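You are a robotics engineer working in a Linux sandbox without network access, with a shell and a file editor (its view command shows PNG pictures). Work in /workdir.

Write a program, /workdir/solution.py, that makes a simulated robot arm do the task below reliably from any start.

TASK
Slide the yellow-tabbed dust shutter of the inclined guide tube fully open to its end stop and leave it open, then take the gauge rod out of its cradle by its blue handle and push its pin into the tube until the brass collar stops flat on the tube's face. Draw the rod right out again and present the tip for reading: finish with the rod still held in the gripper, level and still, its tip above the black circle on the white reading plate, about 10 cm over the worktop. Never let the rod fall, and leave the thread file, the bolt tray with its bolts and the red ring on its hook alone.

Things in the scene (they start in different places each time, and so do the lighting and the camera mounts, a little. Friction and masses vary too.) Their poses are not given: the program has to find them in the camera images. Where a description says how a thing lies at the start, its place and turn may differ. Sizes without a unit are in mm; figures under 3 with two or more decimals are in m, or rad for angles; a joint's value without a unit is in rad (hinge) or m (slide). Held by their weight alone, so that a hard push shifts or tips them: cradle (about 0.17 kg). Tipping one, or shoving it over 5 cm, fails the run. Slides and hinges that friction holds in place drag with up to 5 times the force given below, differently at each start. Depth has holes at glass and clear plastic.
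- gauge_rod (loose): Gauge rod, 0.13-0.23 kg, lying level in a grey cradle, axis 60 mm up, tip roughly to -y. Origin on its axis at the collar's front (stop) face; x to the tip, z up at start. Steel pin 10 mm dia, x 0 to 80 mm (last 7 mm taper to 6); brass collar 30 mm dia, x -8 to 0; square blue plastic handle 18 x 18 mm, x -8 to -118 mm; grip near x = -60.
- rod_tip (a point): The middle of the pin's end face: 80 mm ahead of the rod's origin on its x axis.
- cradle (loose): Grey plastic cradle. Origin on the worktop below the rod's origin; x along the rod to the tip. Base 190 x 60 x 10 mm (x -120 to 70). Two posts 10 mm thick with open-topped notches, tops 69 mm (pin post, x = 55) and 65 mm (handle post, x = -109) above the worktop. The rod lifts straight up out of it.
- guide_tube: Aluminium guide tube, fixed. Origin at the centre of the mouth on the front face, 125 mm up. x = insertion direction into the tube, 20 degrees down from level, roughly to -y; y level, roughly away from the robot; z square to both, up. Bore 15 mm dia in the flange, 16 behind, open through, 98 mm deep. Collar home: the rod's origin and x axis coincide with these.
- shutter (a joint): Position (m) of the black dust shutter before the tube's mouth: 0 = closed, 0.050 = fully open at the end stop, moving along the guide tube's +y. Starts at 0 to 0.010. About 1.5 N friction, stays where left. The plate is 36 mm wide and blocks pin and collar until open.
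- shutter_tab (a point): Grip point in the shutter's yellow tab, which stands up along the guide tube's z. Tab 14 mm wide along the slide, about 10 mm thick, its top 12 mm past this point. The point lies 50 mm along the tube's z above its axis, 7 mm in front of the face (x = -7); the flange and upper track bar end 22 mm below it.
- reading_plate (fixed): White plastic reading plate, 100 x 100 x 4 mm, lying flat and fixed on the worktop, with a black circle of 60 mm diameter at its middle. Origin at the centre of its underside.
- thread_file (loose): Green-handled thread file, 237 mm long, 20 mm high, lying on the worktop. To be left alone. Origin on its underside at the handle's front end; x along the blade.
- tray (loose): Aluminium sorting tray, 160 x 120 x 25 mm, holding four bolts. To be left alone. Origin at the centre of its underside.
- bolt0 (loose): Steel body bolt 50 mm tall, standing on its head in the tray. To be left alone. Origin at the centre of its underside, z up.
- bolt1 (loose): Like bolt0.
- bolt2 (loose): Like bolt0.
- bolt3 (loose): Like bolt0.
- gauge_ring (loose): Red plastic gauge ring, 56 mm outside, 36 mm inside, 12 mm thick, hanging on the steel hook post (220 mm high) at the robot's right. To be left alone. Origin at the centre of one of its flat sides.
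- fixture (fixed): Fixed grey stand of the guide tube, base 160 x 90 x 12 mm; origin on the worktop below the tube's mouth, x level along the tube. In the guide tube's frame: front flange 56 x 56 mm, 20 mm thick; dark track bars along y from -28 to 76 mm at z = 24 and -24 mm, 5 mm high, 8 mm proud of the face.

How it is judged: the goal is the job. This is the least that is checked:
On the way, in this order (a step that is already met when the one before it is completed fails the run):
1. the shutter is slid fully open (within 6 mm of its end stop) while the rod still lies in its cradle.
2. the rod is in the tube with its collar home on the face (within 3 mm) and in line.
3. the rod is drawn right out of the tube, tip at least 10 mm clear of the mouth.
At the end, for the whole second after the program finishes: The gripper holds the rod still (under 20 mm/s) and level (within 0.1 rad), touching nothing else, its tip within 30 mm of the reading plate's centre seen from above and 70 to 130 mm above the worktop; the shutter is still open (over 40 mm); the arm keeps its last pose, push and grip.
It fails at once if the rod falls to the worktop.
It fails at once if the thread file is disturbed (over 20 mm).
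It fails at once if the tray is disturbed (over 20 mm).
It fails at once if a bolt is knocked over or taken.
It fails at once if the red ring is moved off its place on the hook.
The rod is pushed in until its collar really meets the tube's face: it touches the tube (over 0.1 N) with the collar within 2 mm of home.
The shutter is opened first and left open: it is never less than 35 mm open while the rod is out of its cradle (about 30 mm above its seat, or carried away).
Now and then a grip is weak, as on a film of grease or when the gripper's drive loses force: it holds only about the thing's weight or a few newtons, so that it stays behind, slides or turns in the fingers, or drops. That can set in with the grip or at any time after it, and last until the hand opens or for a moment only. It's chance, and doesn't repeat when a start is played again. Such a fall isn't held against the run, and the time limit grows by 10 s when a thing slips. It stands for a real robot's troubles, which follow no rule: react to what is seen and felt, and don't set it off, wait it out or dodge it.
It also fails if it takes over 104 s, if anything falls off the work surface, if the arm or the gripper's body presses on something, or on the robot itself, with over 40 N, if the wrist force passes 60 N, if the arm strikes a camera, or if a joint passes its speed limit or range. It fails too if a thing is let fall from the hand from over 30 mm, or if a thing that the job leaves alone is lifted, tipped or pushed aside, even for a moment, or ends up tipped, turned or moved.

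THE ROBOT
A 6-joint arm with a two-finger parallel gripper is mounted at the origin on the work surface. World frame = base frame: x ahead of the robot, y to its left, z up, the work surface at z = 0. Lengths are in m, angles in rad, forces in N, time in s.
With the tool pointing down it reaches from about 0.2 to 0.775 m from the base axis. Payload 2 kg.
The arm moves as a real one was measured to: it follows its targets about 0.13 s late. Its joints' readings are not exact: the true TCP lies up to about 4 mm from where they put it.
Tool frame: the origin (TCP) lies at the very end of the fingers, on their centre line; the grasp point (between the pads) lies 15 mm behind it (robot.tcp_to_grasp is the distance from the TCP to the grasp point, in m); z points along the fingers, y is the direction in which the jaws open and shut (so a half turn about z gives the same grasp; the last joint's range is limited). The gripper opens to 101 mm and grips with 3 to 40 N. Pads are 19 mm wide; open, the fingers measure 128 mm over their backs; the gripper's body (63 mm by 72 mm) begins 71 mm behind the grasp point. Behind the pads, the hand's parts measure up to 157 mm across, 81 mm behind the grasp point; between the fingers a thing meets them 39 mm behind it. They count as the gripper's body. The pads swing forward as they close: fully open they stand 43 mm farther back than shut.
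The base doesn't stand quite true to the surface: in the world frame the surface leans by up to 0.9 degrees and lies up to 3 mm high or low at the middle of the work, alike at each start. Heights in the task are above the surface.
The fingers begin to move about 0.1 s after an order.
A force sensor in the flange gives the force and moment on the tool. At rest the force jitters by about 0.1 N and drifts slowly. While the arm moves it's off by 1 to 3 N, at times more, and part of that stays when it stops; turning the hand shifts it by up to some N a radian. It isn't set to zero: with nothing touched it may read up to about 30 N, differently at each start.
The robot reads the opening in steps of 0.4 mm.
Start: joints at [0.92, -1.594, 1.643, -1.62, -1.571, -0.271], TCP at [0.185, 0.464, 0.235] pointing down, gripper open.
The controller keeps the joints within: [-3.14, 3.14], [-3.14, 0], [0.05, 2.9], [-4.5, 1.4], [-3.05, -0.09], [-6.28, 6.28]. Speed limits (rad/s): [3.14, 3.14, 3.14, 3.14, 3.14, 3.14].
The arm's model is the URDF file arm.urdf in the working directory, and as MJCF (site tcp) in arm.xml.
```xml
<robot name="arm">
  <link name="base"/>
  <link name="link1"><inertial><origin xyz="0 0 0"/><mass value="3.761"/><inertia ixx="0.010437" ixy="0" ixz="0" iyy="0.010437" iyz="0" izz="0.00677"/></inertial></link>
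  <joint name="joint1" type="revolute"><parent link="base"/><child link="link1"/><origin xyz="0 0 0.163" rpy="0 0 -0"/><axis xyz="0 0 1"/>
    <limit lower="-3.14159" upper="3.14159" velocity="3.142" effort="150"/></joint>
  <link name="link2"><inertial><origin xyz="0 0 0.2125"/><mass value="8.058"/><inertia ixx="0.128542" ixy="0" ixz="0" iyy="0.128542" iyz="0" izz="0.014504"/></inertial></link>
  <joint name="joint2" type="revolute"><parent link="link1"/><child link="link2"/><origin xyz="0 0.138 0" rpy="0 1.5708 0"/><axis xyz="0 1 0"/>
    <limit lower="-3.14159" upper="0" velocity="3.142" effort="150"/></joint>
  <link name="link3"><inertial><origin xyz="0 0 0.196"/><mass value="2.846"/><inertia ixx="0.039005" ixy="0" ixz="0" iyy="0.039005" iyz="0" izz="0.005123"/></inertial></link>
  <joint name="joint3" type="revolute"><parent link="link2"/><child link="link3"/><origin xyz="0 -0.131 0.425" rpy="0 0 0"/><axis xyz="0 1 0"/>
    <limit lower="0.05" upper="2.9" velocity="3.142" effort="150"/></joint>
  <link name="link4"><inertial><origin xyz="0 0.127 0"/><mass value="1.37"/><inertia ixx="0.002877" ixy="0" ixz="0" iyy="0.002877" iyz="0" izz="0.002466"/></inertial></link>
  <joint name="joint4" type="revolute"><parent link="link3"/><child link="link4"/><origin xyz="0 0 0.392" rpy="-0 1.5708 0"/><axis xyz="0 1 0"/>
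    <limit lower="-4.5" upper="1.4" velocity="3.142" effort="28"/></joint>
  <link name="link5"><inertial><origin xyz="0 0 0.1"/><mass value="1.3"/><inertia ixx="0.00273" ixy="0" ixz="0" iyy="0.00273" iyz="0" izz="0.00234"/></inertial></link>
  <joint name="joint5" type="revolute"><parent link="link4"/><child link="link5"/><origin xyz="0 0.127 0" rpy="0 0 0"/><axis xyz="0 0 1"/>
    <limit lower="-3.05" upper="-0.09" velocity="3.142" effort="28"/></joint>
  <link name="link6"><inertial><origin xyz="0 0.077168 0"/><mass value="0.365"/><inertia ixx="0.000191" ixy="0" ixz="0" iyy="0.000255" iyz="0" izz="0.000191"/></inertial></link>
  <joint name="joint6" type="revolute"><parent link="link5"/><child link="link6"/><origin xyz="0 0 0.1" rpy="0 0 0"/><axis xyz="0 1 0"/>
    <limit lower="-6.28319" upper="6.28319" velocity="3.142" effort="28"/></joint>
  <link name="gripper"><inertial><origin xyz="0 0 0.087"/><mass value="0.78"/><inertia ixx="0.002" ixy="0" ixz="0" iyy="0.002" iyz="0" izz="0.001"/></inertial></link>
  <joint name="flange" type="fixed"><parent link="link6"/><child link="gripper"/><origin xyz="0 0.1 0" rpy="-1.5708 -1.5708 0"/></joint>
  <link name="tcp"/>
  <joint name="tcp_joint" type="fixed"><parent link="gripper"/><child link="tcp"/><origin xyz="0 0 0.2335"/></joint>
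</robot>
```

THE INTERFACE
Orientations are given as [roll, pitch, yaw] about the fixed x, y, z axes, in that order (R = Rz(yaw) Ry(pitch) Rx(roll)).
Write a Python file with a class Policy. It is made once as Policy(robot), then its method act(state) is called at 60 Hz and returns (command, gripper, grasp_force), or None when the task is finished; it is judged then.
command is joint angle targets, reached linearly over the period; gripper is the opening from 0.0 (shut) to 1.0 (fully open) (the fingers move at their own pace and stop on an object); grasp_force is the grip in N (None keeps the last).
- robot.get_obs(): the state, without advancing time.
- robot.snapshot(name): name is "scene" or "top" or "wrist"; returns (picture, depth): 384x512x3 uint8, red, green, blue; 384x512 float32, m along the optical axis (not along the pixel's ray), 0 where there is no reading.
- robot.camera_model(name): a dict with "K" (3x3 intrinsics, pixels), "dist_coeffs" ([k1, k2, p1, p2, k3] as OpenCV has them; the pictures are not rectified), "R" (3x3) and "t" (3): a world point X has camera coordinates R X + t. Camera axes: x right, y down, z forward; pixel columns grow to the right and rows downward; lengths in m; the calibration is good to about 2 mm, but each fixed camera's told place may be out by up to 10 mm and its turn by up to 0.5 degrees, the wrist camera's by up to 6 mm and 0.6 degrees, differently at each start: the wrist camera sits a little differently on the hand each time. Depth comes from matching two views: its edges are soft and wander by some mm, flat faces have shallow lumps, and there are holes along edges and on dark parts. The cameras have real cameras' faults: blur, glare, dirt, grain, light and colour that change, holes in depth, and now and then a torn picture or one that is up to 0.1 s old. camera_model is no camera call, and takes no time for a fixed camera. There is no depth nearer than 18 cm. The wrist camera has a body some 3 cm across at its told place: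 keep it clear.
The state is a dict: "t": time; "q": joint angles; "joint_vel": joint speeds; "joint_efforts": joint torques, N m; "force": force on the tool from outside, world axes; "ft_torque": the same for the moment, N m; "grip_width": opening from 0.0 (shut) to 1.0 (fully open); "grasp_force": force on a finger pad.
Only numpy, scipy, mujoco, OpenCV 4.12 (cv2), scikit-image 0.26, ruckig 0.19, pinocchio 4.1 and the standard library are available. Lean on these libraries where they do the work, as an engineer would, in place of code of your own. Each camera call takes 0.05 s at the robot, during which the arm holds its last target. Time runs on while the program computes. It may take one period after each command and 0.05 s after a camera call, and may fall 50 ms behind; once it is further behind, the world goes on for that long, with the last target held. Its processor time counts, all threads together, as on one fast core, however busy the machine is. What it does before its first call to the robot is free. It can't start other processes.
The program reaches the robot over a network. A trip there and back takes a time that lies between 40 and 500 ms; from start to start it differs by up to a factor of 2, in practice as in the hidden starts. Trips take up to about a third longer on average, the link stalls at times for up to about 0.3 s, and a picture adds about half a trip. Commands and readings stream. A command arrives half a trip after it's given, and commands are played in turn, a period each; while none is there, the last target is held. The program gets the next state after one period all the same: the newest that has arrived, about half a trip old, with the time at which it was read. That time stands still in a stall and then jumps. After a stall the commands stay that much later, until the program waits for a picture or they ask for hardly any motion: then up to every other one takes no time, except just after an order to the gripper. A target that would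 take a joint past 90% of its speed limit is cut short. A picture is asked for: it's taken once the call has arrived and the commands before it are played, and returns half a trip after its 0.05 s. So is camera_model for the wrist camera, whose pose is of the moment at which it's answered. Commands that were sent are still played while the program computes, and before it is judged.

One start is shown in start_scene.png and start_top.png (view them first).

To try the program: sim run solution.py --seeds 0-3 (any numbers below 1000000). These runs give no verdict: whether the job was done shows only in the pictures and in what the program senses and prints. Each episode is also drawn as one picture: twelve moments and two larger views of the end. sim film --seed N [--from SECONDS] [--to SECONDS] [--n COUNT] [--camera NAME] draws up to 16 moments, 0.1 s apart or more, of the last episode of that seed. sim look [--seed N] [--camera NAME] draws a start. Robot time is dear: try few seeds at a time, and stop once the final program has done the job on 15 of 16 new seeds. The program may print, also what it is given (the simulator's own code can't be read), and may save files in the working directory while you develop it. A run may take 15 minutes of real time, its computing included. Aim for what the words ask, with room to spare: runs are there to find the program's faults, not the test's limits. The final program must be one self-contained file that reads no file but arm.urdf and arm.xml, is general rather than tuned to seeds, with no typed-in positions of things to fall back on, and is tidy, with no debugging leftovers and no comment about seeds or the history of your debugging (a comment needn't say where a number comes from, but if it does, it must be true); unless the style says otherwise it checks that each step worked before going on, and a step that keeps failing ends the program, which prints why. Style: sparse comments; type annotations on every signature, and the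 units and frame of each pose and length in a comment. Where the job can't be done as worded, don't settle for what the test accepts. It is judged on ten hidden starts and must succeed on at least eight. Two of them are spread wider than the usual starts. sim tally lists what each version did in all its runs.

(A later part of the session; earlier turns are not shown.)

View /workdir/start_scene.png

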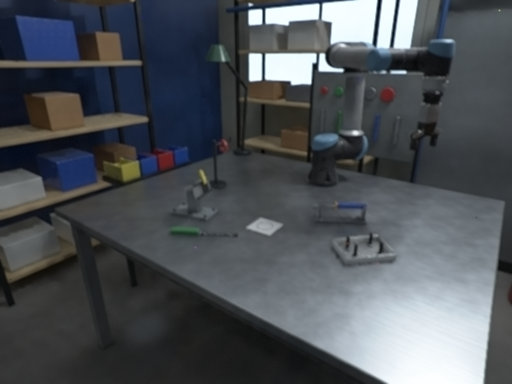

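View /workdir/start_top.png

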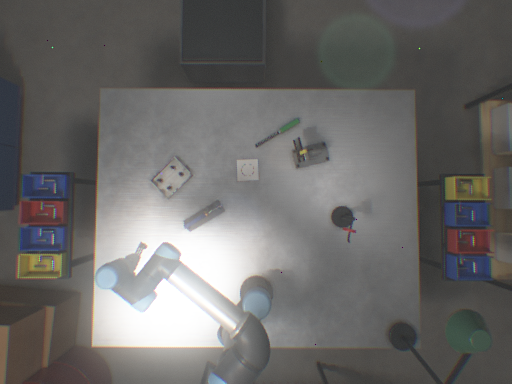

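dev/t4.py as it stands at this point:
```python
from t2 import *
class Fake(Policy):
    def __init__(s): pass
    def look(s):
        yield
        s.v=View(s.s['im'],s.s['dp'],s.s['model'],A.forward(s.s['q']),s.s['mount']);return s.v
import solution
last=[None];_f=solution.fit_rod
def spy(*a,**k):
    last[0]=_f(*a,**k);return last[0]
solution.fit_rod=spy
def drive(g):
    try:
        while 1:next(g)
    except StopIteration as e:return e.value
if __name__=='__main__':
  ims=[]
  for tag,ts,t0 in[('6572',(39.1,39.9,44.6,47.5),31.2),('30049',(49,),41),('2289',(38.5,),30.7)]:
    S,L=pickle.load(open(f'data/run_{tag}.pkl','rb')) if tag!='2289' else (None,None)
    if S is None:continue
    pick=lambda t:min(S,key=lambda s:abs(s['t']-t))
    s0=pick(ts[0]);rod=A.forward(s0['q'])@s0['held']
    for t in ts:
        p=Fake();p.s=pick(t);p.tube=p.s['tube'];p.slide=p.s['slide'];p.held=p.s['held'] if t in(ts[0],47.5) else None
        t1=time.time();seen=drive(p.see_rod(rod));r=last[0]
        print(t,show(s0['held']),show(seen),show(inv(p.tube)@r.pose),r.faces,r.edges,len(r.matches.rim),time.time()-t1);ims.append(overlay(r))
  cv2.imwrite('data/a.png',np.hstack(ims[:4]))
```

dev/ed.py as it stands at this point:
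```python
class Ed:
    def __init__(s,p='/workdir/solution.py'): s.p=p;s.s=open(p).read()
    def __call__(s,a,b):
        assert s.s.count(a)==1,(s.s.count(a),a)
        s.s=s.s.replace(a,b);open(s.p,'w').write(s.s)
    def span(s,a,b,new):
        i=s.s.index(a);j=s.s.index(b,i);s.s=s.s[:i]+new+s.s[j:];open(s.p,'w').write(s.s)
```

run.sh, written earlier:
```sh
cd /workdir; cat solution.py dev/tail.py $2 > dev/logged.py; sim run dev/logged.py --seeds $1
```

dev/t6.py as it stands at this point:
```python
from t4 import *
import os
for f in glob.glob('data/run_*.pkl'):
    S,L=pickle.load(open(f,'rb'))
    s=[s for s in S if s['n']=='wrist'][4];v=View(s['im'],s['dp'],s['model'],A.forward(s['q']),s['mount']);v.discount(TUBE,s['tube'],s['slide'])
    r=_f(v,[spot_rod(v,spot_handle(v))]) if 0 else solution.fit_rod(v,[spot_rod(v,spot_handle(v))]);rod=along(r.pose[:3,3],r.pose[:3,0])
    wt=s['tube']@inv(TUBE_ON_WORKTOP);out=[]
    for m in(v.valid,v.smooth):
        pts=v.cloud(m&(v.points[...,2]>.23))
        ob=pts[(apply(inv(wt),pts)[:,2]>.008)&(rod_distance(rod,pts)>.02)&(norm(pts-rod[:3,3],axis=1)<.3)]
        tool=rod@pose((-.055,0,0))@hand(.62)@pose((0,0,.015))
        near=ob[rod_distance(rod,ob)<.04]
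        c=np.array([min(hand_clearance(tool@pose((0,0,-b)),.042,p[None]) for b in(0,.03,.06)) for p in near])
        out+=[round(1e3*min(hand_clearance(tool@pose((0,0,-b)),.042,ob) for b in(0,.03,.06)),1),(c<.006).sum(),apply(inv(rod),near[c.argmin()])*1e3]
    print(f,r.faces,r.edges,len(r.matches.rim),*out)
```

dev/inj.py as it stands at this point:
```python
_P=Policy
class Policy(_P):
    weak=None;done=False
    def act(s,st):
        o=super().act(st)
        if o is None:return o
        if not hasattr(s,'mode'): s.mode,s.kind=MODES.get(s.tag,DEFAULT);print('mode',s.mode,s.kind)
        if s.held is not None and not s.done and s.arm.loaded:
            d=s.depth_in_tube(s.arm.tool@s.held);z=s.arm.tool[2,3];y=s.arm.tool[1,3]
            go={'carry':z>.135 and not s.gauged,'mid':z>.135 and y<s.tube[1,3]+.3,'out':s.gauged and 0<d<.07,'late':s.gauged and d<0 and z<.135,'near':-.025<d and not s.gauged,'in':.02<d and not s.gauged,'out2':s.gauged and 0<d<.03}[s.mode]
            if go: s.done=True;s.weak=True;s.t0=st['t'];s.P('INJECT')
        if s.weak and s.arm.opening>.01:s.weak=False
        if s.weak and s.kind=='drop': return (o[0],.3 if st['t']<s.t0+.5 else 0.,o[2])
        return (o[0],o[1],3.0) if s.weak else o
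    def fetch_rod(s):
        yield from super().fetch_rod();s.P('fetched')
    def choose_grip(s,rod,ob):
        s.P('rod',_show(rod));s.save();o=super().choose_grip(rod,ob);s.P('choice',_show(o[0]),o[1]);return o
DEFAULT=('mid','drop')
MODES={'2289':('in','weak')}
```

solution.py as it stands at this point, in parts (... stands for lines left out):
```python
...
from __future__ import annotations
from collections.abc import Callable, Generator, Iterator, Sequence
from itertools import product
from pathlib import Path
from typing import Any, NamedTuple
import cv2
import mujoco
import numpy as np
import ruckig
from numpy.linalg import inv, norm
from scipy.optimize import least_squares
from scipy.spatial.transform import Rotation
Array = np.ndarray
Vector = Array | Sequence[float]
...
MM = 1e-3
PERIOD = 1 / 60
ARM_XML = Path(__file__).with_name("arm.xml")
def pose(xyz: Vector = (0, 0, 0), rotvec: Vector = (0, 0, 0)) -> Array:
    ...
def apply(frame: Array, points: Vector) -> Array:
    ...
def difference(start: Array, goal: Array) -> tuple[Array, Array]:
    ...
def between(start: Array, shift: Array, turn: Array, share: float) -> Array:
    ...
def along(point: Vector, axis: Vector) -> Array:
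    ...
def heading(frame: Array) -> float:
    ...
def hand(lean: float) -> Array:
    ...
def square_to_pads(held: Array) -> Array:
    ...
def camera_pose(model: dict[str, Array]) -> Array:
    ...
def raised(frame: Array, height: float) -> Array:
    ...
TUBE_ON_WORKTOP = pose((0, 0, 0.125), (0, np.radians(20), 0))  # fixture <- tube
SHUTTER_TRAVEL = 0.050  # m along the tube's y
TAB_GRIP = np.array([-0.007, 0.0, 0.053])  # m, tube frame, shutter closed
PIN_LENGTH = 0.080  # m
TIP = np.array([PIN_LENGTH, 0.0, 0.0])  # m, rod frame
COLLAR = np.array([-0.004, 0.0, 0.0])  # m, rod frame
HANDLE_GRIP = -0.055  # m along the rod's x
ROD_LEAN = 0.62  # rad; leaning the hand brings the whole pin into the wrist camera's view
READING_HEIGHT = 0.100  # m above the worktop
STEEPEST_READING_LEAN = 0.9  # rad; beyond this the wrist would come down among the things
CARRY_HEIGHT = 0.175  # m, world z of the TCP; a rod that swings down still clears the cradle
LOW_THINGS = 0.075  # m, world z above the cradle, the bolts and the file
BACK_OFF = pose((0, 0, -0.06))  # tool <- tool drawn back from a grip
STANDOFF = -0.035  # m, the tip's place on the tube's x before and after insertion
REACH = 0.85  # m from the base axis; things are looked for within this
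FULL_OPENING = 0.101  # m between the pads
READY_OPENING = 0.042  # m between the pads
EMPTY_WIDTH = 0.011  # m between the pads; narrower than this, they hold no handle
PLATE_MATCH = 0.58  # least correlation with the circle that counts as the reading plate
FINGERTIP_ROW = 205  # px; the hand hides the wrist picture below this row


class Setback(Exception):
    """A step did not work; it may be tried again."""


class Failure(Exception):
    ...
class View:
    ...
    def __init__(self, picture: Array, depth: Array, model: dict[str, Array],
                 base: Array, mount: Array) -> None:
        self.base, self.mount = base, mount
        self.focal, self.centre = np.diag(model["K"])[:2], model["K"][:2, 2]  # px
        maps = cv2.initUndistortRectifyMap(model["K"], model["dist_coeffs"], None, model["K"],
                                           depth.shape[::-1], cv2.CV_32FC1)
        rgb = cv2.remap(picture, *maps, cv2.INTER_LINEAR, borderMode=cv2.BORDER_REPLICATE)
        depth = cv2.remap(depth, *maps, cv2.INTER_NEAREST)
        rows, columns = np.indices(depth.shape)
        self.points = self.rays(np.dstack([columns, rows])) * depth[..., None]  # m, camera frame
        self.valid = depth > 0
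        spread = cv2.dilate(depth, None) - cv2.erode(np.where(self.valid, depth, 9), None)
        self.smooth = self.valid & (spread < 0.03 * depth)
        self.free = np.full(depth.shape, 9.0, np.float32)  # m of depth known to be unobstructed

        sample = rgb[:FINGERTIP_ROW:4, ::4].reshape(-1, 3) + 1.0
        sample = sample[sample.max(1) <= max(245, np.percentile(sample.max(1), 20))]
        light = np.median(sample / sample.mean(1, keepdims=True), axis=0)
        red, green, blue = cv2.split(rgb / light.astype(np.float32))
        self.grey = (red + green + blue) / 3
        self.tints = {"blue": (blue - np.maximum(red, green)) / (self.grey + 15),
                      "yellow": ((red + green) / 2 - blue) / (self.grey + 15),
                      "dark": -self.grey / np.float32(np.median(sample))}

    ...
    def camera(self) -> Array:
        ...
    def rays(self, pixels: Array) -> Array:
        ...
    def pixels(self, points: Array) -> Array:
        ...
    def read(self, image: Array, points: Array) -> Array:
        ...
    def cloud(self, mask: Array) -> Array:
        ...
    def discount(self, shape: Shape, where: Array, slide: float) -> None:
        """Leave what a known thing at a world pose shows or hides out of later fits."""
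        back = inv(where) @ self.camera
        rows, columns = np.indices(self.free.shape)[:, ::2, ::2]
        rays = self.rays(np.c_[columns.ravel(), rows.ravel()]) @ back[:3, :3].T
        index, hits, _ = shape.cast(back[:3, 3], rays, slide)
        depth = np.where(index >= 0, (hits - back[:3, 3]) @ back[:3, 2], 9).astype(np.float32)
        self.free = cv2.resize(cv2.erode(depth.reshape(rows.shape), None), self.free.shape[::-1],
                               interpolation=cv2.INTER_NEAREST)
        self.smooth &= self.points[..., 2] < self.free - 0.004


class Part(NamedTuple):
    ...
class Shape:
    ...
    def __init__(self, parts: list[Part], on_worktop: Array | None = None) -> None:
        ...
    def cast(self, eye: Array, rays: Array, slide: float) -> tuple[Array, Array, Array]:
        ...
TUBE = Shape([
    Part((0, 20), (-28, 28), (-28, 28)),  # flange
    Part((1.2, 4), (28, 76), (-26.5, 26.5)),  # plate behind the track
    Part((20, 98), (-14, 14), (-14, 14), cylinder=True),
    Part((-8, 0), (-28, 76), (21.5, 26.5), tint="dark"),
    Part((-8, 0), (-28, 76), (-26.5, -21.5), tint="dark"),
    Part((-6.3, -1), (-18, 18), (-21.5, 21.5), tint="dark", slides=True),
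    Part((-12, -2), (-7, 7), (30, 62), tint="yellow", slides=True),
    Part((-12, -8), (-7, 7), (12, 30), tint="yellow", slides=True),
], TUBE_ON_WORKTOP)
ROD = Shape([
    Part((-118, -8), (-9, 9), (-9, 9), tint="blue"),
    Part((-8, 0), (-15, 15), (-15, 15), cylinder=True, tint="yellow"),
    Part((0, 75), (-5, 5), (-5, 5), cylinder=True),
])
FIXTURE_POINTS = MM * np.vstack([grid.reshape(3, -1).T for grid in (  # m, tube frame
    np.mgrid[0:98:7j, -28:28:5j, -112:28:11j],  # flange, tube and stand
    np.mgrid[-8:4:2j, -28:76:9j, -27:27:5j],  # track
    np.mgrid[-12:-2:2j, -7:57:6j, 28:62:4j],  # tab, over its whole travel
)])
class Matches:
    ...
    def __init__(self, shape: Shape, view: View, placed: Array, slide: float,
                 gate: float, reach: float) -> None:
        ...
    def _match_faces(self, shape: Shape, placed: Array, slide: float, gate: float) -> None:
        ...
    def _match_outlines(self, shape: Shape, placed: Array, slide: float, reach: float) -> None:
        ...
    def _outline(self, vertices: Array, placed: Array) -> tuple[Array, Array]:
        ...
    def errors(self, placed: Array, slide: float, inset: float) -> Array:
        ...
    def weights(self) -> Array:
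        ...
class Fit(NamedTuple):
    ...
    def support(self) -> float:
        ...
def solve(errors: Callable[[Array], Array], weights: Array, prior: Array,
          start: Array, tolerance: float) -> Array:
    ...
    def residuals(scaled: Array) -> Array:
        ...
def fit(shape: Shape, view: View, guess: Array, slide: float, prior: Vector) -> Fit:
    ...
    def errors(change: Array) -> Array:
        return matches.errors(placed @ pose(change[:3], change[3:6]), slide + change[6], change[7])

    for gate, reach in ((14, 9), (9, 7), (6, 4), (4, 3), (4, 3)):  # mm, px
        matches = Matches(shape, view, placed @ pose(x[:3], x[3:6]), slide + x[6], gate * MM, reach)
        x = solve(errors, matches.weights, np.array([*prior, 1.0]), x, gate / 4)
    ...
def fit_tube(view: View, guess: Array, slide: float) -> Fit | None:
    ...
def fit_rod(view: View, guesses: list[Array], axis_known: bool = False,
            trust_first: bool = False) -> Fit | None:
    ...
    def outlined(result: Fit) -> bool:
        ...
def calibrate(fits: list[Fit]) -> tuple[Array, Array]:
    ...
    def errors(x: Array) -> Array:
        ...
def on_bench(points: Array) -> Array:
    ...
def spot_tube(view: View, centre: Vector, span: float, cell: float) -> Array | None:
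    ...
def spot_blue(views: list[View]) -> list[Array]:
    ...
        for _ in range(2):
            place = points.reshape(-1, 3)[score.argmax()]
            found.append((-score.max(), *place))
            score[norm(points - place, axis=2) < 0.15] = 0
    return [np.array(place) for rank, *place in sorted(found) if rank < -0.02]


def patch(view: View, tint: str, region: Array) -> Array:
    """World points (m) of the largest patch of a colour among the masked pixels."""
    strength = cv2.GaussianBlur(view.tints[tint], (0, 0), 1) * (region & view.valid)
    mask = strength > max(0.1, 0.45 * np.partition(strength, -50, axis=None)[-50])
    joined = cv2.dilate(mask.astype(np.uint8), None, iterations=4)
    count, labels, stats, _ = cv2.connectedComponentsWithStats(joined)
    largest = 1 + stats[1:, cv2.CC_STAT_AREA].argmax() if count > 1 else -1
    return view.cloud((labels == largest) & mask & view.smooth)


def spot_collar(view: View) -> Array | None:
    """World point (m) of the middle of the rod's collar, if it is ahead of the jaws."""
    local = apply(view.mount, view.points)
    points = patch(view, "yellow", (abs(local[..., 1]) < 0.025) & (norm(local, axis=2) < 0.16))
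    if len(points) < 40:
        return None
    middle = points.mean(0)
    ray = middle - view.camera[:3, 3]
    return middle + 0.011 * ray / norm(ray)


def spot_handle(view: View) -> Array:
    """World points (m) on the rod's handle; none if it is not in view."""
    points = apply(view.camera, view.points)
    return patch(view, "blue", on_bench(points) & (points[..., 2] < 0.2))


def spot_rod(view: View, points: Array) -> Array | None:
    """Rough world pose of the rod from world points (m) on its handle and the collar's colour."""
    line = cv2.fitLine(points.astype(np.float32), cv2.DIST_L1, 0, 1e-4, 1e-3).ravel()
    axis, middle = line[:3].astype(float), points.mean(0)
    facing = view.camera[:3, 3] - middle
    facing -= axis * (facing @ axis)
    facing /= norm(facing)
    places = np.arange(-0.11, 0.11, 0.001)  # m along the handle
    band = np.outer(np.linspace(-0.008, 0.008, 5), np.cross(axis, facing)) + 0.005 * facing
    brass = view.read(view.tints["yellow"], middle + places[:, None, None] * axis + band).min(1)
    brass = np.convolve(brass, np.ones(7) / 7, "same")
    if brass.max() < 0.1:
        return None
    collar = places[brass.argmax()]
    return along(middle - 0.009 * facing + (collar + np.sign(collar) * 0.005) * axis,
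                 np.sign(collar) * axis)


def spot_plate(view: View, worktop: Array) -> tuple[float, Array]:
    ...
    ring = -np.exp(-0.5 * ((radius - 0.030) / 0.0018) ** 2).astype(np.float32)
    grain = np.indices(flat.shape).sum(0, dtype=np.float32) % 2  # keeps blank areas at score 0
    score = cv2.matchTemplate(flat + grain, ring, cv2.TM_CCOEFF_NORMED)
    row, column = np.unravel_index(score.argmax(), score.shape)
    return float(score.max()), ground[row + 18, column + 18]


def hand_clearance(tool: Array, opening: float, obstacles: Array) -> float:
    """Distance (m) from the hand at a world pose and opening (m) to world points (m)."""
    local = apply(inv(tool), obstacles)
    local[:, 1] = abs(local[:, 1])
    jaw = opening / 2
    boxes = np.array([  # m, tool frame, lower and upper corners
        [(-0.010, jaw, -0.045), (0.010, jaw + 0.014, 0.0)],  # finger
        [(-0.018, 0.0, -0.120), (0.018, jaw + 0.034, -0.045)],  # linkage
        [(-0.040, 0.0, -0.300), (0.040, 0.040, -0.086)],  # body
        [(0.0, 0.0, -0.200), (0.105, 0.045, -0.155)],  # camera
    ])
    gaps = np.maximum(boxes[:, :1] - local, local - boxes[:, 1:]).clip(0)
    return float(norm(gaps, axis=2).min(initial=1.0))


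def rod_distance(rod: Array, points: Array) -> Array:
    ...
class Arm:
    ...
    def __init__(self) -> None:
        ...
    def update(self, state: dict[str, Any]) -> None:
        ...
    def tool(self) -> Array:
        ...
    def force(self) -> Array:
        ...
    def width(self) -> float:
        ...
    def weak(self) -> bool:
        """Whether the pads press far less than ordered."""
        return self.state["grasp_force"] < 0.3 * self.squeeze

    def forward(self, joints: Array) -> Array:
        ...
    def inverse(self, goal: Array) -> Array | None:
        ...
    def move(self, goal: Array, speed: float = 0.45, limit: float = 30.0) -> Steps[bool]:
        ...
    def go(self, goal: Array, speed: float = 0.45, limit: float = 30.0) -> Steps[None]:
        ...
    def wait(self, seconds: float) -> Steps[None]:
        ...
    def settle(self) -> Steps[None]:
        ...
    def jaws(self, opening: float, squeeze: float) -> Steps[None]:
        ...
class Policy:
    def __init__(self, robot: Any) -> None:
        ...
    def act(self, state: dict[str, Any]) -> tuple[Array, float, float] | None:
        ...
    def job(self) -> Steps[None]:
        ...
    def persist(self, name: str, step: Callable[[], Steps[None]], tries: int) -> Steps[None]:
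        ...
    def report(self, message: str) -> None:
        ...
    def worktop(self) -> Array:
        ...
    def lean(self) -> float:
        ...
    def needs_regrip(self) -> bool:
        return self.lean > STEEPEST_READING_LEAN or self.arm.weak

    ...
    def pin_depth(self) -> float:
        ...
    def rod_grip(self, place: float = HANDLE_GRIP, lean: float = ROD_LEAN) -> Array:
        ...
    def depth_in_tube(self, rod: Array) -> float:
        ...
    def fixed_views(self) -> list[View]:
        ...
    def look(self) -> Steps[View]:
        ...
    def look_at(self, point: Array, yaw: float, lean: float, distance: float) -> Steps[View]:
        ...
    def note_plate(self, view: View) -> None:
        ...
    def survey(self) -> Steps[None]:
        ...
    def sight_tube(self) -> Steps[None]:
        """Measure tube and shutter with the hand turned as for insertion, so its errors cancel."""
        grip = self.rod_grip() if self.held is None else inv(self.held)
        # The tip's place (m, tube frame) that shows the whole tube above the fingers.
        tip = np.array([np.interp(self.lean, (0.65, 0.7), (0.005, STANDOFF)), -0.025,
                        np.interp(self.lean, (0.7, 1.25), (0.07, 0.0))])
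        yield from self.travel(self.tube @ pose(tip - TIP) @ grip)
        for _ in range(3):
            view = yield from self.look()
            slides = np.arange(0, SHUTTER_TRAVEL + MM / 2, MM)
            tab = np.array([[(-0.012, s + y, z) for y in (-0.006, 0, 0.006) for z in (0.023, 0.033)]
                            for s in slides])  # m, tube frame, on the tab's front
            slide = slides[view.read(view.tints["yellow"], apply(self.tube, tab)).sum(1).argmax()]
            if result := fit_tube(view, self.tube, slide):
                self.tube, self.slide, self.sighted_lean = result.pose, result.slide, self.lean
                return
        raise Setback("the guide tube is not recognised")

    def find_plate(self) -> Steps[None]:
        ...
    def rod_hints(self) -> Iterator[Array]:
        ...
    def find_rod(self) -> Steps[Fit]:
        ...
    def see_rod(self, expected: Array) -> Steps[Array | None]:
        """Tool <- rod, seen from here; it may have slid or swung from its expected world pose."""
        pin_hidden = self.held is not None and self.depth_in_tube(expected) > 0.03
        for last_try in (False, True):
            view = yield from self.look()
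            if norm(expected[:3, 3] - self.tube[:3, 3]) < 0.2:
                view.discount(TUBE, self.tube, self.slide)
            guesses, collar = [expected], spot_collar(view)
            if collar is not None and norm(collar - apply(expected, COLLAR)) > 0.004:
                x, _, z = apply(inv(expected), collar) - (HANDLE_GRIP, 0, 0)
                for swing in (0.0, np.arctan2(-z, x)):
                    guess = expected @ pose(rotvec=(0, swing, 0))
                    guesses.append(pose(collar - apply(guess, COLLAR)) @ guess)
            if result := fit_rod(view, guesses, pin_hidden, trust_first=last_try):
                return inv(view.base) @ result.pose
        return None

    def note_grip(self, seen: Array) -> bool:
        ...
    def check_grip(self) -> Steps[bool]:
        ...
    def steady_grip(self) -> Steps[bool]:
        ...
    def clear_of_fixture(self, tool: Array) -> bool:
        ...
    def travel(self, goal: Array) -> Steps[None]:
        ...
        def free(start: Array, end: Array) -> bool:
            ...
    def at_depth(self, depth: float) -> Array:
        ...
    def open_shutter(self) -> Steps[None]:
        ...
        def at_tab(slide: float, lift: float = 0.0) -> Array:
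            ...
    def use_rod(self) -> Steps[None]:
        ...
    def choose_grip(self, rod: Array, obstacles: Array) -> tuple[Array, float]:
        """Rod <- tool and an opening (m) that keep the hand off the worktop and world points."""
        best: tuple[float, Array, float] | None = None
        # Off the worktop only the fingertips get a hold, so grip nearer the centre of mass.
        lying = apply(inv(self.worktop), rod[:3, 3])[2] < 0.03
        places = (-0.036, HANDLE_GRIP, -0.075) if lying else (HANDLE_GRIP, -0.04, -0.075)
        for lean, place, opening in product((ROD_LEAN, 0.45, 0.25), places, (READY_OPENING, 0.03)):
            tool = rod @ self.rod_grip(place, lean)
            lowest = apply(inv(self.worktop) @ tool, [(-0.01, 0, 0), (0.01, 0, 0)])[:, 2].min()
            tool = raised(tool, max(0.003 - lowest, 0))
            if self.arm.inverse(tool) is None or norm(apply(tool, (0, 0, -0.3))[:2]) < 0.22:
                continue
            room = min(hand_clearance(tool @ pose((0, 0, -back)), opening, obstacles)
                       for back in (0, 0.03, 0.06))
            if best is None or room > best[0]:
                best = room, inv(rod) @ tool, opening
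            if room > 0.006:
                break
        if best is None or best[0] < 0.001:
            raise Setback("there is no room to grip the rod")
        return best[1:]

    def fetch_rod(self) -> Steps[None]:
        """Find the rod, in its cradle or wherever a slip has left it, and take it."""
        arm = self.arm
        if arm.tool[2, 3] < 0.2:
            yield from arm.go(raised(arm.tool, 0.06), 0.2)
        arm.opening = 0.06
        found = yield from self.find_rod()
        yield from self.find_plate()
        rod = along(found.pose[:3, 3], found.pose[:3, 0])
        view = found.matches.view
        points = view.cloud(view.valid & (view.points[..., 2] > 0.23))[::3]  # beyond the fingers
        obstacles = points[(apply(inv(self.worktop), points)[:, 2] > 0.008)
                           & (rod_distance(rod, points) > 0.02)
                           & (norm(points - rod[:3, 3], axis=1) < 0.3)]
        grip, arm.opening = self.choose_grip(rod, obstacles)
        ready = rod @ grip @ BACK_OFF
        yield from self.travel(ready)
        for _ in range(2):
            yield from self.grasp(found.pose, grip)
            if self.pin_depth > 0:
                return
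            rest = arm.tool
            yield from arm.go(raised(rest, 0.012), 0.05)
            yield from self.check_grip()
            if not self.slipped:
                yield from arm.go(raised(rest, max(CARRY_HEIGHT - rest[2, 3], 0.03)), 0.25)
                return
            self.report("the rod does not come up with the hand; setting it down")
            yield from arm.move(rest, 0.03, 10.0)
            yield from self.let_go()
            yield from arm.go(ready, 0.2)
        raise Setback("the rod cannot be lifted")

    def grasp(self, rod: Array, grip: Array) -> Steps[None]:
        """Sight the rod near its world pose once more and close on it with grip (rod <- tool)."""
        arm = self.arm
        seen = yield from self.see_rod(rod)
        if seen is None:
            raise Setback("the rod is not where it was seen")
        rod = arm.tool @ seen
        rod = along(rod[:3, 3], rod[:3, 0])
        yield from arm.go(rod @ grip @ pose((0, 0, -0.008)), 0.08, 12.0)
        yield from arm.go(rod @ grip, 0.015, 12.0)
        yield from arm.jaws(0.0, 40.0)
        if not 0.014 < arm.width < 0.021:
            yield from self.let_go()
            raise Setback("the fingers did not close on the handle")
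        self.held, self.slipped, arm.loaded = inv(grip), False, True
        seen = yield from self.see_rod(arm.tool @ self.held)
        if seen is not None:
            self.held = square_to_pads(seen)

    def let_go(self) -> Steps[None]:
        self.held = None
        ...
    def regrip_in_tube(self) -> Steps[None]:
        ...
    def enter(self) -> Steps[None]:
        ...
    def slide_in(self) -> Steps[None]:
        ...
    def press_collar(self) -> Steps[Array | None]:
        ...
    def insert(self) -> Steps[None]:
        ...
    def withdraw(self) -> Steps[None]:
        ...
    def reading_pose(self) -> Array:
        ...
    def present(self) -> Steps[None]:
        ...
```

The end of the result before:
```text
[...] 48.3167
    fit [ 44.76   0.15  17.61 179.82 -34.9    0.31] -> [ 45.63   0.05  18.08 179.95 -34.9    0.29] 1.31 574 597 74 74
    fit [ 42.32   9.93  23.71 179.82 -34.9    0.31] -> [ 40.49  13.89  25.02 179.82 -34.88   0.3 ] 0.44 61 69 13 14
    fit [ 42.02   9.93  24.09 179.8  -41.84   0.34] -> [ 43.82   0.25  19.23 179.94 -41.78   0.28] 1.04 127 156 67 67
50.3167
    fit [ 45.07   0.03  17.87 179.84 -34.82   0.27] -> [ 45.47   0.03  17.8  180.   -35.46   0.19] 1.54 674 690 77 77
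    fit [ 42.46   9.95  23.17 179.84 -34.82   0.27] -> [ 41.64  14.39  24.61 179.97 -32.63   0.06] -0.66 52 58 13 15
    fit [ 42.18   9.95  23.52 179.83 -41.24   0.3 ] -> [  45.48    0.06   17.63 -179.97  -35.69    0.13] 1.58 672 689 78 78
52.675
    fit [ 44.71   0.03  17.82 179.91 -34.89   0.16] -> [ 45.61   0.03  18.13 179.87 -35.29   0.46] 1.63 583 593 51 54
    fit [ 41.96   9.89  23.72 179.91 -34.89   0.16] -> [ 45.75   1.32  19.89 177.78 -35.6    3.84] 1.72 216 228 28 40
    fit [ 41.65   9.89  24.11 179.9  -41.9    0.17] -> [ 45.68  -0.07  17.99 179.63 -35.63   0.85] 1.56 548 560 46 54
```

```bash
cd /workdir; cat > dev/t8.py <<'E'
from t4 import *
S,L=pickle.load(open('data/run_35353.pkl','rb'))
s=[s for s in S if s['n']=='wrist'][4];v=View(s['im'],s['dp'],s['model'],A.forward(s['q']),s['mount'])
r=solution.fit_rod(v,[spot_rod(v,spot_handle(v))]);rod=along(r.pose[:3,3],r.pose[:3,0])
P=apply(v.camera,v.points);tool=rod@pose((-.055,0,0))@hand(.62)@pose((0,0,.015))
m=v.valid&(P[...,2]>.08)&(v.points[...,2]>.23);print(np.argwhere(m)[::5][:20],v.points[m][::5][:20,2],m.sum(),(m&v.smooth).sum())
a=cv2.applyColorMap(((P[...,2]+.01)/.25*255).clip(0,255).astype('u1'),cv2.COLORMAP_TURBO);a[~v.valid]=0
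S,L=pickle.load(open('data/run_9731.pkl','rb'))
s=min(S,key=lambda s:abs(s['t']-38));v=View(s['im'],s['dp'],s['model'],A.forward(s['q']),s['mount'])
local=apply(v.mount,v.points);reg=(abs(local[...,1])<.025)&(norm(local,axis=2)<.16)&v.valid
b=np.dstack([v.tints['blue']*200,reg*80,v.tints['yellow']*200]).clip(0,255).astype('u1')
cv2.imwrite('data/a.png',np.hstack([a,b,s['im'][...,::-1]]))
E
python dev/t8.py
```

View /workdir/data/a.png

```text
[[217 163]] [0.27] 1 1
```

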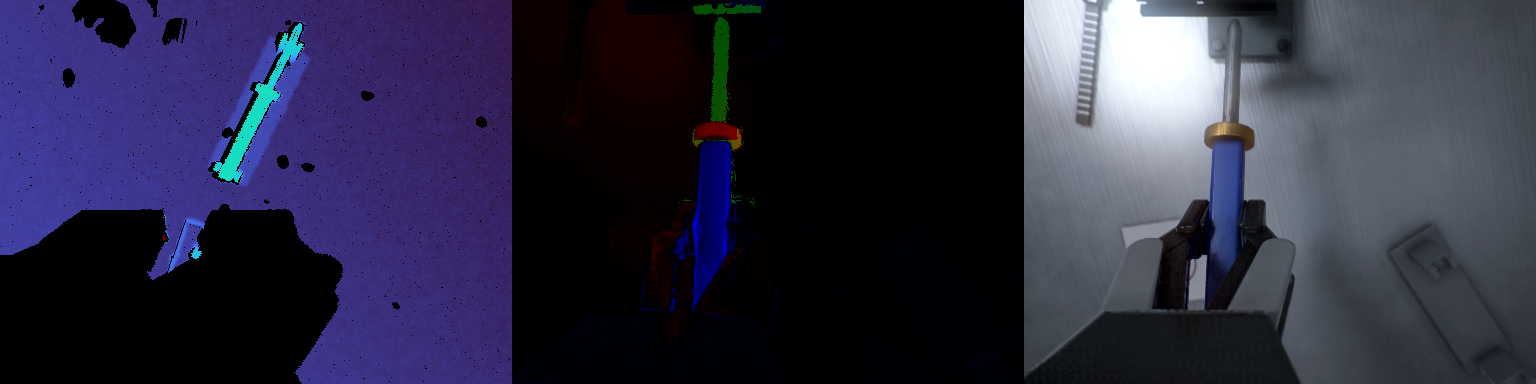

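```bash
cd /workdir/dev; python - <<'E'
from ed import Ed
rep=Ed()
rep("np.array([*prior, 1.0])","np.array([*prior, 2.0])")
rep.span("def patch(","def spot_rod(",'''def patch(view: View, tint: str, region: Array) -> Array:
    """Mask of the largest patch of a colour among the masked pixels."""
    strength = cv2.GaussianBlur(view.tints[tint], (0, 0), 1) * region
    mask = strength > max(0.1, 0.45 * np.partition(strength, -50, axis=None)[-50])
    joined = cv2.dilate(mask.astype(np.uint8), None, iterations=4)
    count, labels, stats, _ = cv2.connectedComponentsWithStats(joined)
    largest = 1 + stats[1:, cv2.CC_STAT_AREA].argmax() if count > 1 else -1
    return (labels == largest) & mask


def spot_collar(view: View) -> Array | None:
    """World point (m) of the middle of the rod's collar, if it is ahead of the jaws."""
    sideways = apply(view.mount, view.grid * 0.21)[..., 1]  # m, tool y at the collar's distance
    mask = patch(view, "yellow", (abs(sideways) < 0.028) & (view.points[..., 2] < 0.33))
    if mask.sum() < 60:
        return None
    depths = view.points[mask & view.smooth, 2]
    depth = np.median(depths) if len(depths) > mask.sum() / 3 else NEAREST_DEPTH
    return apply(view.camera, view.grid[mask].mean(0) * (depth + 0.011))


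def spot_handle(view: View) -> Array:
    """World points (m) on the rod's handle; none if it is not in view."""
    points = apply(view.camera, view.points)
    low = view.valid & on_bench(points) & (points[..., 2] < 0.2)
    return points[patch(view, "blue", low) & view.smooth]


''')
rep('''        self.points = self.rays(np.dstack([columns, rows])) * depth[..., None]  # m, camera frame
''','''        self.grid = self.rays(np.dstack([columns, rows]))
        self.points = self.grid * depth[..., None]  # m, camera frame
''')
rep('''        rows, columns = np.indices(self.free.shape)[:, ::2, ::2]
        rays = self.rays(np.c_[columns.ravel(), rows.ravel()]) @ back[:3, :3].T
        index, hits, _ = shape.cast(back[:3, 3], rays, slide)
''','''        rays = self.grid[::2, ::2] @ back[:3, :3].T
        index, hits, _ = shape.cast(back[:3, 3], rays.reshape(-1, 3), slide)
''')
rep('''        self.free = cv2.resize(cv2.erode(depth.reshape(rows.shape), None), self.free.shape[::-1],
                               interpolation=cv2.INTER_NEAREST)
''','''        self.free = cv2.erode(depth.reshape(rays.shape[:2]), None).repeat(2, 0).repeat(2, 1)
''')
rep('''FINGERTIP_ROW =''','''NEAREST_DEPTH = 0.18  # m; the cameras give no depth nearer than this
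FINGERTIP_ROW =''')
rep.span('''        view = found.matches.view
''','''        grip, arm.opening =''','''        obstacles = spot_obstacles(found.matches.view, self.worktop, rod)
''')
rep('''def hand_clearance(''','''def spot_obstacles(view: View, worktop: Array, rod: Array) -> Array:
    """World points (m) of what stands on the worktop around the rod; both are world poses."""
    points = apply(view.camera, view.points)
    standing = (view.points[..., 2] > 0.23) & (apply(inv(worktop), points)[..., 2] > 0.008)
    depth = view.points[..., 2].astype(np.float32)
    solid = cv2.morphologyEx((standing & (abs(depth - cv2.medianBlur(depth, 3)) < 0.003))
                             .astype(np.uint8), cv2.MORPH_OPEN, np.ones((3, 3), np.uint8))
    points = points[solid > 0][::2]
    return points[(rod_distance(rod, points) > 0.022) & (norm(points - rod[:3, 3], axis=1) < 0.3)]


def hand_clearance(''')
rep("ROD_LEAN = 0.62","ROD_LEAN = 0.72")
rep("STEEPEST_READING_LEAN = 0.9 ","FLATTEST_READING_LEAN = 0.95 ")
rep("self.lean > STEEPEST_READING_LEAN","self.lean > FLATTEST_READING_LEAN")
rep("(0.65, 0.7), (0.005, STANDOFF)","(0.75, 0.8), (0.005, STANDOFF)")
rep("(0.7, 1.25), (0.07, 0.0)","(0.8, 1.25), (0.06, 0.0)")
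rep("product((ROD_LEAN, 0.45, 0.25)","product((ROD_LEAN, 0.55, 0.35)")
rep('''self.state["grasp_force"] < 0.3 * self.squeeze''','''self.state["grasp_force"] < 0.5 * self.squeeze''')
rep.span('''            rest = arm.tool
''','''            yield from self.let_go()
            yield from arm.go(ready''','''            if not self.slipped and (yield from self.lift()):
                return
            self.report("the grip does not hold the rod; taking it again")
''')
rep('''    def grasp(self''','''    def lift(self) -> Steps[bool]:
        """Raise the rod to carrying height, or set it down again if it slips at the start."""
        arm = self.arm
        rest = arm.tool
        gripped = apply(inv(self.held), self.pads[:3, 3])  # m, rod frame
        seat = apply(rest @ self.held, gripped)[2]  # m, world z
        yield from arm.go(raised(rest, 0.012), 0.05)
        yield from self.check_grip()
        if self.slipped:
            risen = apply(arm.tool @ self.held, gripped)[2] - seat
            yield from arm.move(raised(arm.tool, -np.clip(risen - 0.002, 0, 0.012)), 0.012, 6.0)
            return False
        yield from arm.go(raised(rest, max(CARRY_HEIGHT - rest[2, 3], 0.03)), 0.25)
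        return True

    def grasp(self''')
rep('''        self.held, self.slipped, arm.loaded = inv(grip), False, True
''','''        self.held, arm.loaded = inv(grip), True
''')
rep('''            self.held = square_to_pads(seen)

''','''            self.held = square_to_pads(seen)
        self.slipped = arm.weak

''')
E
cd ..; cat > dev/t6.py <<'E'
from t4 import *
for f in glob.glob('data/run_*.pkl'):
    S,L=pickle.load(open(f,'rb'));W=[s for s in S if s['n']=='wrist']
    s=W[4];v=View(s['im'],s['dp'],s['model'],A.forward(s['q']),s['mount']);v.discount(TUBE,s['tube'],s['slide'])
    r=solution.fit_rod(v,[spot_rod(v,spot_handle(v))]);rod=along(r.pose[:3,3],r.pose[:3,0])
    ob=spot_obstacles(v,s['tube']@inv(TUBE_ON_WORKTOP),rod);tool=rod@pose((-.055,0,0))@hand(.72)@pose((0,0,.015))
    cs=[]
    for s in W:
        if s['held'] is not None:
            v=View(s['im'],s['dp'],s['model'],A.forward(s['q']),s['mount']);c=spot_collar(v);cs.append(None if c is None else round(1e3*norm(c-apply(v.base@s['held'],COLLAR))))
    sc=[spot_plate(View(s['im'],s['dp'],s['model'],A.forward(s['q']),W[4]['mount']),W[4]['tube']@inv(TUBE_ON_WORKTOP)) for s in W]
    best=max(sc,key=lambda x:x[0])[1];first=max(sc[:3]+sc[4:5],key=lambda x:x[0])
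    print(f,len(ob),round(1e3*min(hand_clearance(tool@pose((0,0,-b)),.042,ob) for b in(0,.03,.06)),1),cs[:10],'plate',round(first[0],2),round(1e3*norm(first[1]-best)),'false',round(max([x[0] for x in sc if norm(x[1]-best)>.015]+[0]),2))
E
python dev/t6.py
```

```text
data/run_6572.pkl 2770 20.0 [6, 4, 4, 45, 8, 8, 7, 9, 5, 4] plate 0.78 0 false 0.41
data/run_42439.pkl 1140 14.2 [4, 4, 3, 4, 4, 3, 4] plate 0.6 0 false 0.38
data/run_67422.pkl 900 16.6 [5, 4, 3, 3, 3, 3, 3, 2, 3] plate 0.79 0 false 0.4
data/run_20126.pkl 2343 14.3 [4, 3, 3, 4, 4, 3, 4] plate 0.85 0 false 0.38
data/run_17442.pkl 1473 15.8 [4, 4, 3, 4, 4, 3, 4] plate 0.84 0 false 0
data/run_26042.pkl 1855 19.7 [5, 4, 4, 3, 3, 3, 3, 3, 3] plate 0.88 0 false 0.41
data/run_35353.pkl 718 24.0 [10, 7, 7, 7, 6, 5, 5, 6, 6, 6] plate 0.85 0 false 0.39
data/run_30049.pkl 1807 12.5 [4, 4, 4, 3, 3, 1, 5, 7, 7, 7] plate 0.86 0 false 0.4
data/run_2289.pkl 2435 18.2 [4, 4, 4, 3, 2, 4, 3, 4, 4] plate 0.87 0 false 0.41
data/run_26911.pkl 1033 9.5 [7, 6, 5, 6, 6, 6, 6] plate 0.81 0 false 0.42
data/run_9731.pkl 508 30.4 [7, 4, 7, 6, 5, 5, 6, 5, 6] plate 0.8 0 false 0.38
```

```bash
cd /workdir/dev; sed -i 's/norm(collar - apply(expected, COLLAR)) > 0.004/norm(collar - apply(expected, COLLAR)) > 0.005/' ../solution.py
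sed -i "s/^MODES=.*/MODES={'35353':('late','weak'),'9731':('lift','blip'),'42439':('late','drop')}/; s/'mid':z/'lift':.052<z<.07,'mid':z/; s/        if s.weak and s.kind=='drop'/        if s.weak and s.kind=='blip' and st['t']>s.t0+.5:s.weak=False\n&/" inj.py; cat inj.py | head -16; bash run.sh 14-15 dev/inj.py; bash run.sh 11 dev/inj.py
```

```text
_P=Policy
class Policy(_P):
    weak=None;done=False
    def act(s,st):
        o=super().act(st)
        if o is None:return o
        if not hasattr(s,'mode'): s.mode,s.kind=MODES.get(s.tag,DEFAULT);print('mode',s.mode,s.kind)
        if s.held is not None and not s.done and s.arm.loaded:
            d=s.depth_in_tube(s.arm.tool@s.held);z=s.arm.tool[2,3];y=s.arm.tool[1,3]
            go={'carry':z>.135 and not s.gauged,'lift':.052<z<.07,'mid':z>.135 and y<s.tube[1,3]+.3,'out':s.gauged and 0<d<.07,'late':s.gauged and d<0 and z<.135,'near':-.025<d and not s.gauged,'in':.02<d and not s.gauged,'out2':s.gauged and 0<d<.03}[s.mode]
            if go: s.done=True;s.weak=True;s.t0=st['t'];s.P('INJECT')
        if s.weak and s.arm.opening>.01:s.weak=False
        if s.weak and s.kind=='blip' and st['t']>s.t0+.5:s.weak=False
        if s.weak and s.kind=='drop': return (o[0],.3 if st['t']<s.t0+.5 else 0.,o[2])
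        return (o[0],o[1],3.0) if s.weak else o
    def fetch_rod(s):
seed 14: ran (67.59 s, 2.46 s of it while the program computed)
  peaks (forces smoothed over 0.04 s; joint_speed as a share of its limit): {'wrist_N': 15.81, 'joint_speed': 0.66}
  printed:
    tag 35353
    mode late weak
    8.2 tube [ 647.28 -208.14  122.28    1.05   20.58  -78.84] 6.3 mount [  89.48   22.25 -172.23] plate 0.84
    17.8 sight [ 0.43  0.19  0.21  0.   -0.11  0.02] slide 50.6
    20.2 rod [ 524.32  245.82   59.17    0.      0.94 -105.96]
    20.2 choice [-45.11   0.   -11.28 180.   -41.25   0.  ] 0.042
    26.1 grip True [ 41.52  -0.29  21.58 179.87 -41.29   0.2 ] w 16.9 N 35 F [-0.62  4.3  -4.67] depth -1000.0
    27.3 fetched
    29.3 grip True [ 41.26  -0.15  21.35 179.94 -41.38   0.09] w 16.9 N 35 F [-1.28  4.35 -4.41] depth -35.4
    39.1 grip True [ 41.44  -0.1   21.46 179.78 -41.28   0.34] w 16.9 N 35 F [ 0.34  4.07 -4.72] depth 48.3
    40.9 grip True [ 41.35  -0.12  21.29 179.9  -41.38   0.15] w 16.9 N 35 F [-0.96  4.75 -4.47] depth -35.0
    41.8 INJECT
    42.9 grip False [  1.75   0.04  41.55 177.9  -81.24   2.13] w 18.0 N 4 F [-0.23  4.85 -3.8 ] depth -1000.0
    42.9 s: the rod has shifted in the fingers
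    43.3 grip True [  1.75   0.01  41.54 179.   -81.24   1.01] w 18.0 N 4 F [-0.19  4.23 -3.82] depth -1000.0
    43.3 s: gauging and presenting: the grip is not fit for presenting the rod
    47.0 sight [ 0.56 -1.75 -1.09 -0.14  0.1  -0.29] slide 50.6
    48.3 grip True [   1.72   -0.04   41.4  -178.26  -81.16   -1.76] w 18.0 N 5 F [-0.08  4.02 -4.39] depth -35.1
    62.0 grip True [ 42.2    0.18  22.   179.98 -41.27   0.03] w 16.9 N 35 F [-0.6   4.23 -3.85] depth 48.7
    63.8 grip True [ 42.06   0.23  21.85 179.6  -41.08   0.62] w 16.9 N 35 F [-0.52  4.24 -4.17] depth -35.1
    65.8 grip True [ 42.21   0.18  21.9  179.53 -40.99   0.72] w 16.9 N 35 F [ 0.28  4.39 -3.86] depth -1000.0
    Done: the tube is gauged and the tip is presented.
    65.8 end tip-plate [ -0.02  -0.15 100.18] pitch 0.001 plate [ 0.53 -0.03 -0.  ] 0.84
seed 15: ran (55.03 s, 2.34 s of it while the program computed)
  peaks (forces smoothed over 0.04 s; joint_speed as a share of its limit): {'wrist_N': 23.86, 'joint_speed': 0.71}
  printed:
    tag 9731
    mode lift blip
    8.6 tube [ 526.7  -115.68  122.87    0.51   20.94 -102.25] 5.5 mount [  84.45   28.64 -170.1 ] plate 0.8
    18.6 sight [ 0.43 -0.15 -0.31  0.11  0.15 -0.21] slide 50.2
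    21.0 rod [371.48 206.39  57.97   0.     0.57 -67.95]
    21.0 choice [-45.11   0.   -11.28 180.   -41.25   0.  ] 0.042
    26.6 INJECT
    27.3 grip False [  36.27   -0.06   25.96 -179.91  -45.55   -0.13] w 18.0 N 4 F [ 3.66 -0.71  4.13] depth -1000.0
    28.6 s: the grip does not hold the rod; taking it again
    34.6 grip True [ 41.81  -0.05  21.95 179.87 -41.15   0.2 ] w 16.9 N 35 F [ 3.91 -0.9   4.39] depth -1000.0
    36.2 fetched
    38.1 grip True [  41.43   -0.2    21.74 -179.97  -41.07   -0.05] w 16.9 N 35 F [ 4.88 -1.64  4.03] depth -35.4
    48.6 grip True [  41.61   -0.18   21.82 -179.95  -40.91   -0.07] w 16.9 N 35 F [ 5.33 -1.87  4.37] depth 48.4
    50.7 grip True [  41.42   -0.23   21.83 -179.98  -40.89   -0.03] w 16.9 N 35 F [ 5.08 -1.4   3.84] depth -35.0
    53.1 grip True [ 41.45  -0.27  22.   179.97 -40.96   0.04] w 16.9 N 35 F [ 3.71 -1.6   4.7 ] depth -1000.0
    Done: the tube is gauged and the tip is presented.
    53.1 end tip-plate [-0.06 -0.13 99.8 ] pitch -0.001 plate [0.68 0.11 0.  ] 0.8
seed 14 drawn, picture: /workdir/pics/film_32_14.png
seed 15 drawn, picture: /workdir/pics/film_32_15.png
2 run
seed 11: ran (62.11 s, 2.12 s of it while the program computed)
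  peaks (forces smoothed over 0.04 s; joint_speed as a share of its limit): {'wrist_N': 19.92, 'joint_speed': 0.69}
  printed:
    tag 42439
    mode late drop
    9.1 tube [ 536.42 -260.34  121.01    0.66   20.96 -102.92] 1.4 mount [  91.37   23.83 -175.1 ] plate 0.61
    19.7 sight [ 0.53  0.28 -0.1  -0.03 -0.15  0.35] slide 49.9
    22.5 rod [399.47 269.82  58.3    0.     0.44 -61.55]
    22.5 choice [-45.11   0.   -11.28 180.   -41.25   0.  ] 0.042
    29.0 grip True [ 41.62   0.12  21.55 179.88 -41.18   0.18] w 16.9 N 35 F [-3.17 -8.44 -8.91] depth -1000.0
    30.5 fetched
    32.8 grip True [ 41.37   0.13  21.35 179.83 -41.21   0.26] w 16.9 N 35 F [-5.04 -5.52 -7.95] depth -35.3
    43.3 grip True [ 41.51   0.11  21.31 179.85 -41.05   0.23] w 16.9 N 35 F [-3.61 -5.44 -7.69] depth 48.2
    45.5 grip True [ 41.37   0.12  21.32 179.88 -41.2    0.18] w 16.9 N 35 F [-3.69 -5.51 -7.98] depth -34.9
    46.6 INJECT
    47.7 s: gauging and presenting: the rod has left the fingers
    49.7 rod [674.21  28.7   17.61   0.    -3.73 -90.62]
    49.7 choice [-25.67   0.    -4.56 180.   -41.25   0.  ] 0.042
    57.0 grip True [ 22.9    0.03  13.82 179.94 -41.08   0.09] w 16.5 N 36 F [ -4.63  -6.89 -10.2 ] depth -1000.0
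    58.5 fetched
    60.1 grip True [  22.79    0.04   13.74 -179.8   -41.15   -0.3 ] w 16.5 N 36 F [-5.04 -5.57 -9.14] depth -1000.0
    Done: the tube is gauged and the tip is presented.
    60.1 end tip-plate [ 0.43  0.05 99.89] pitch -0.001 plate [0.69 0.04 0.  ] 0.61
seed 11 drawn, picture: /workdir/pics/film_33_11.png
1 run
```

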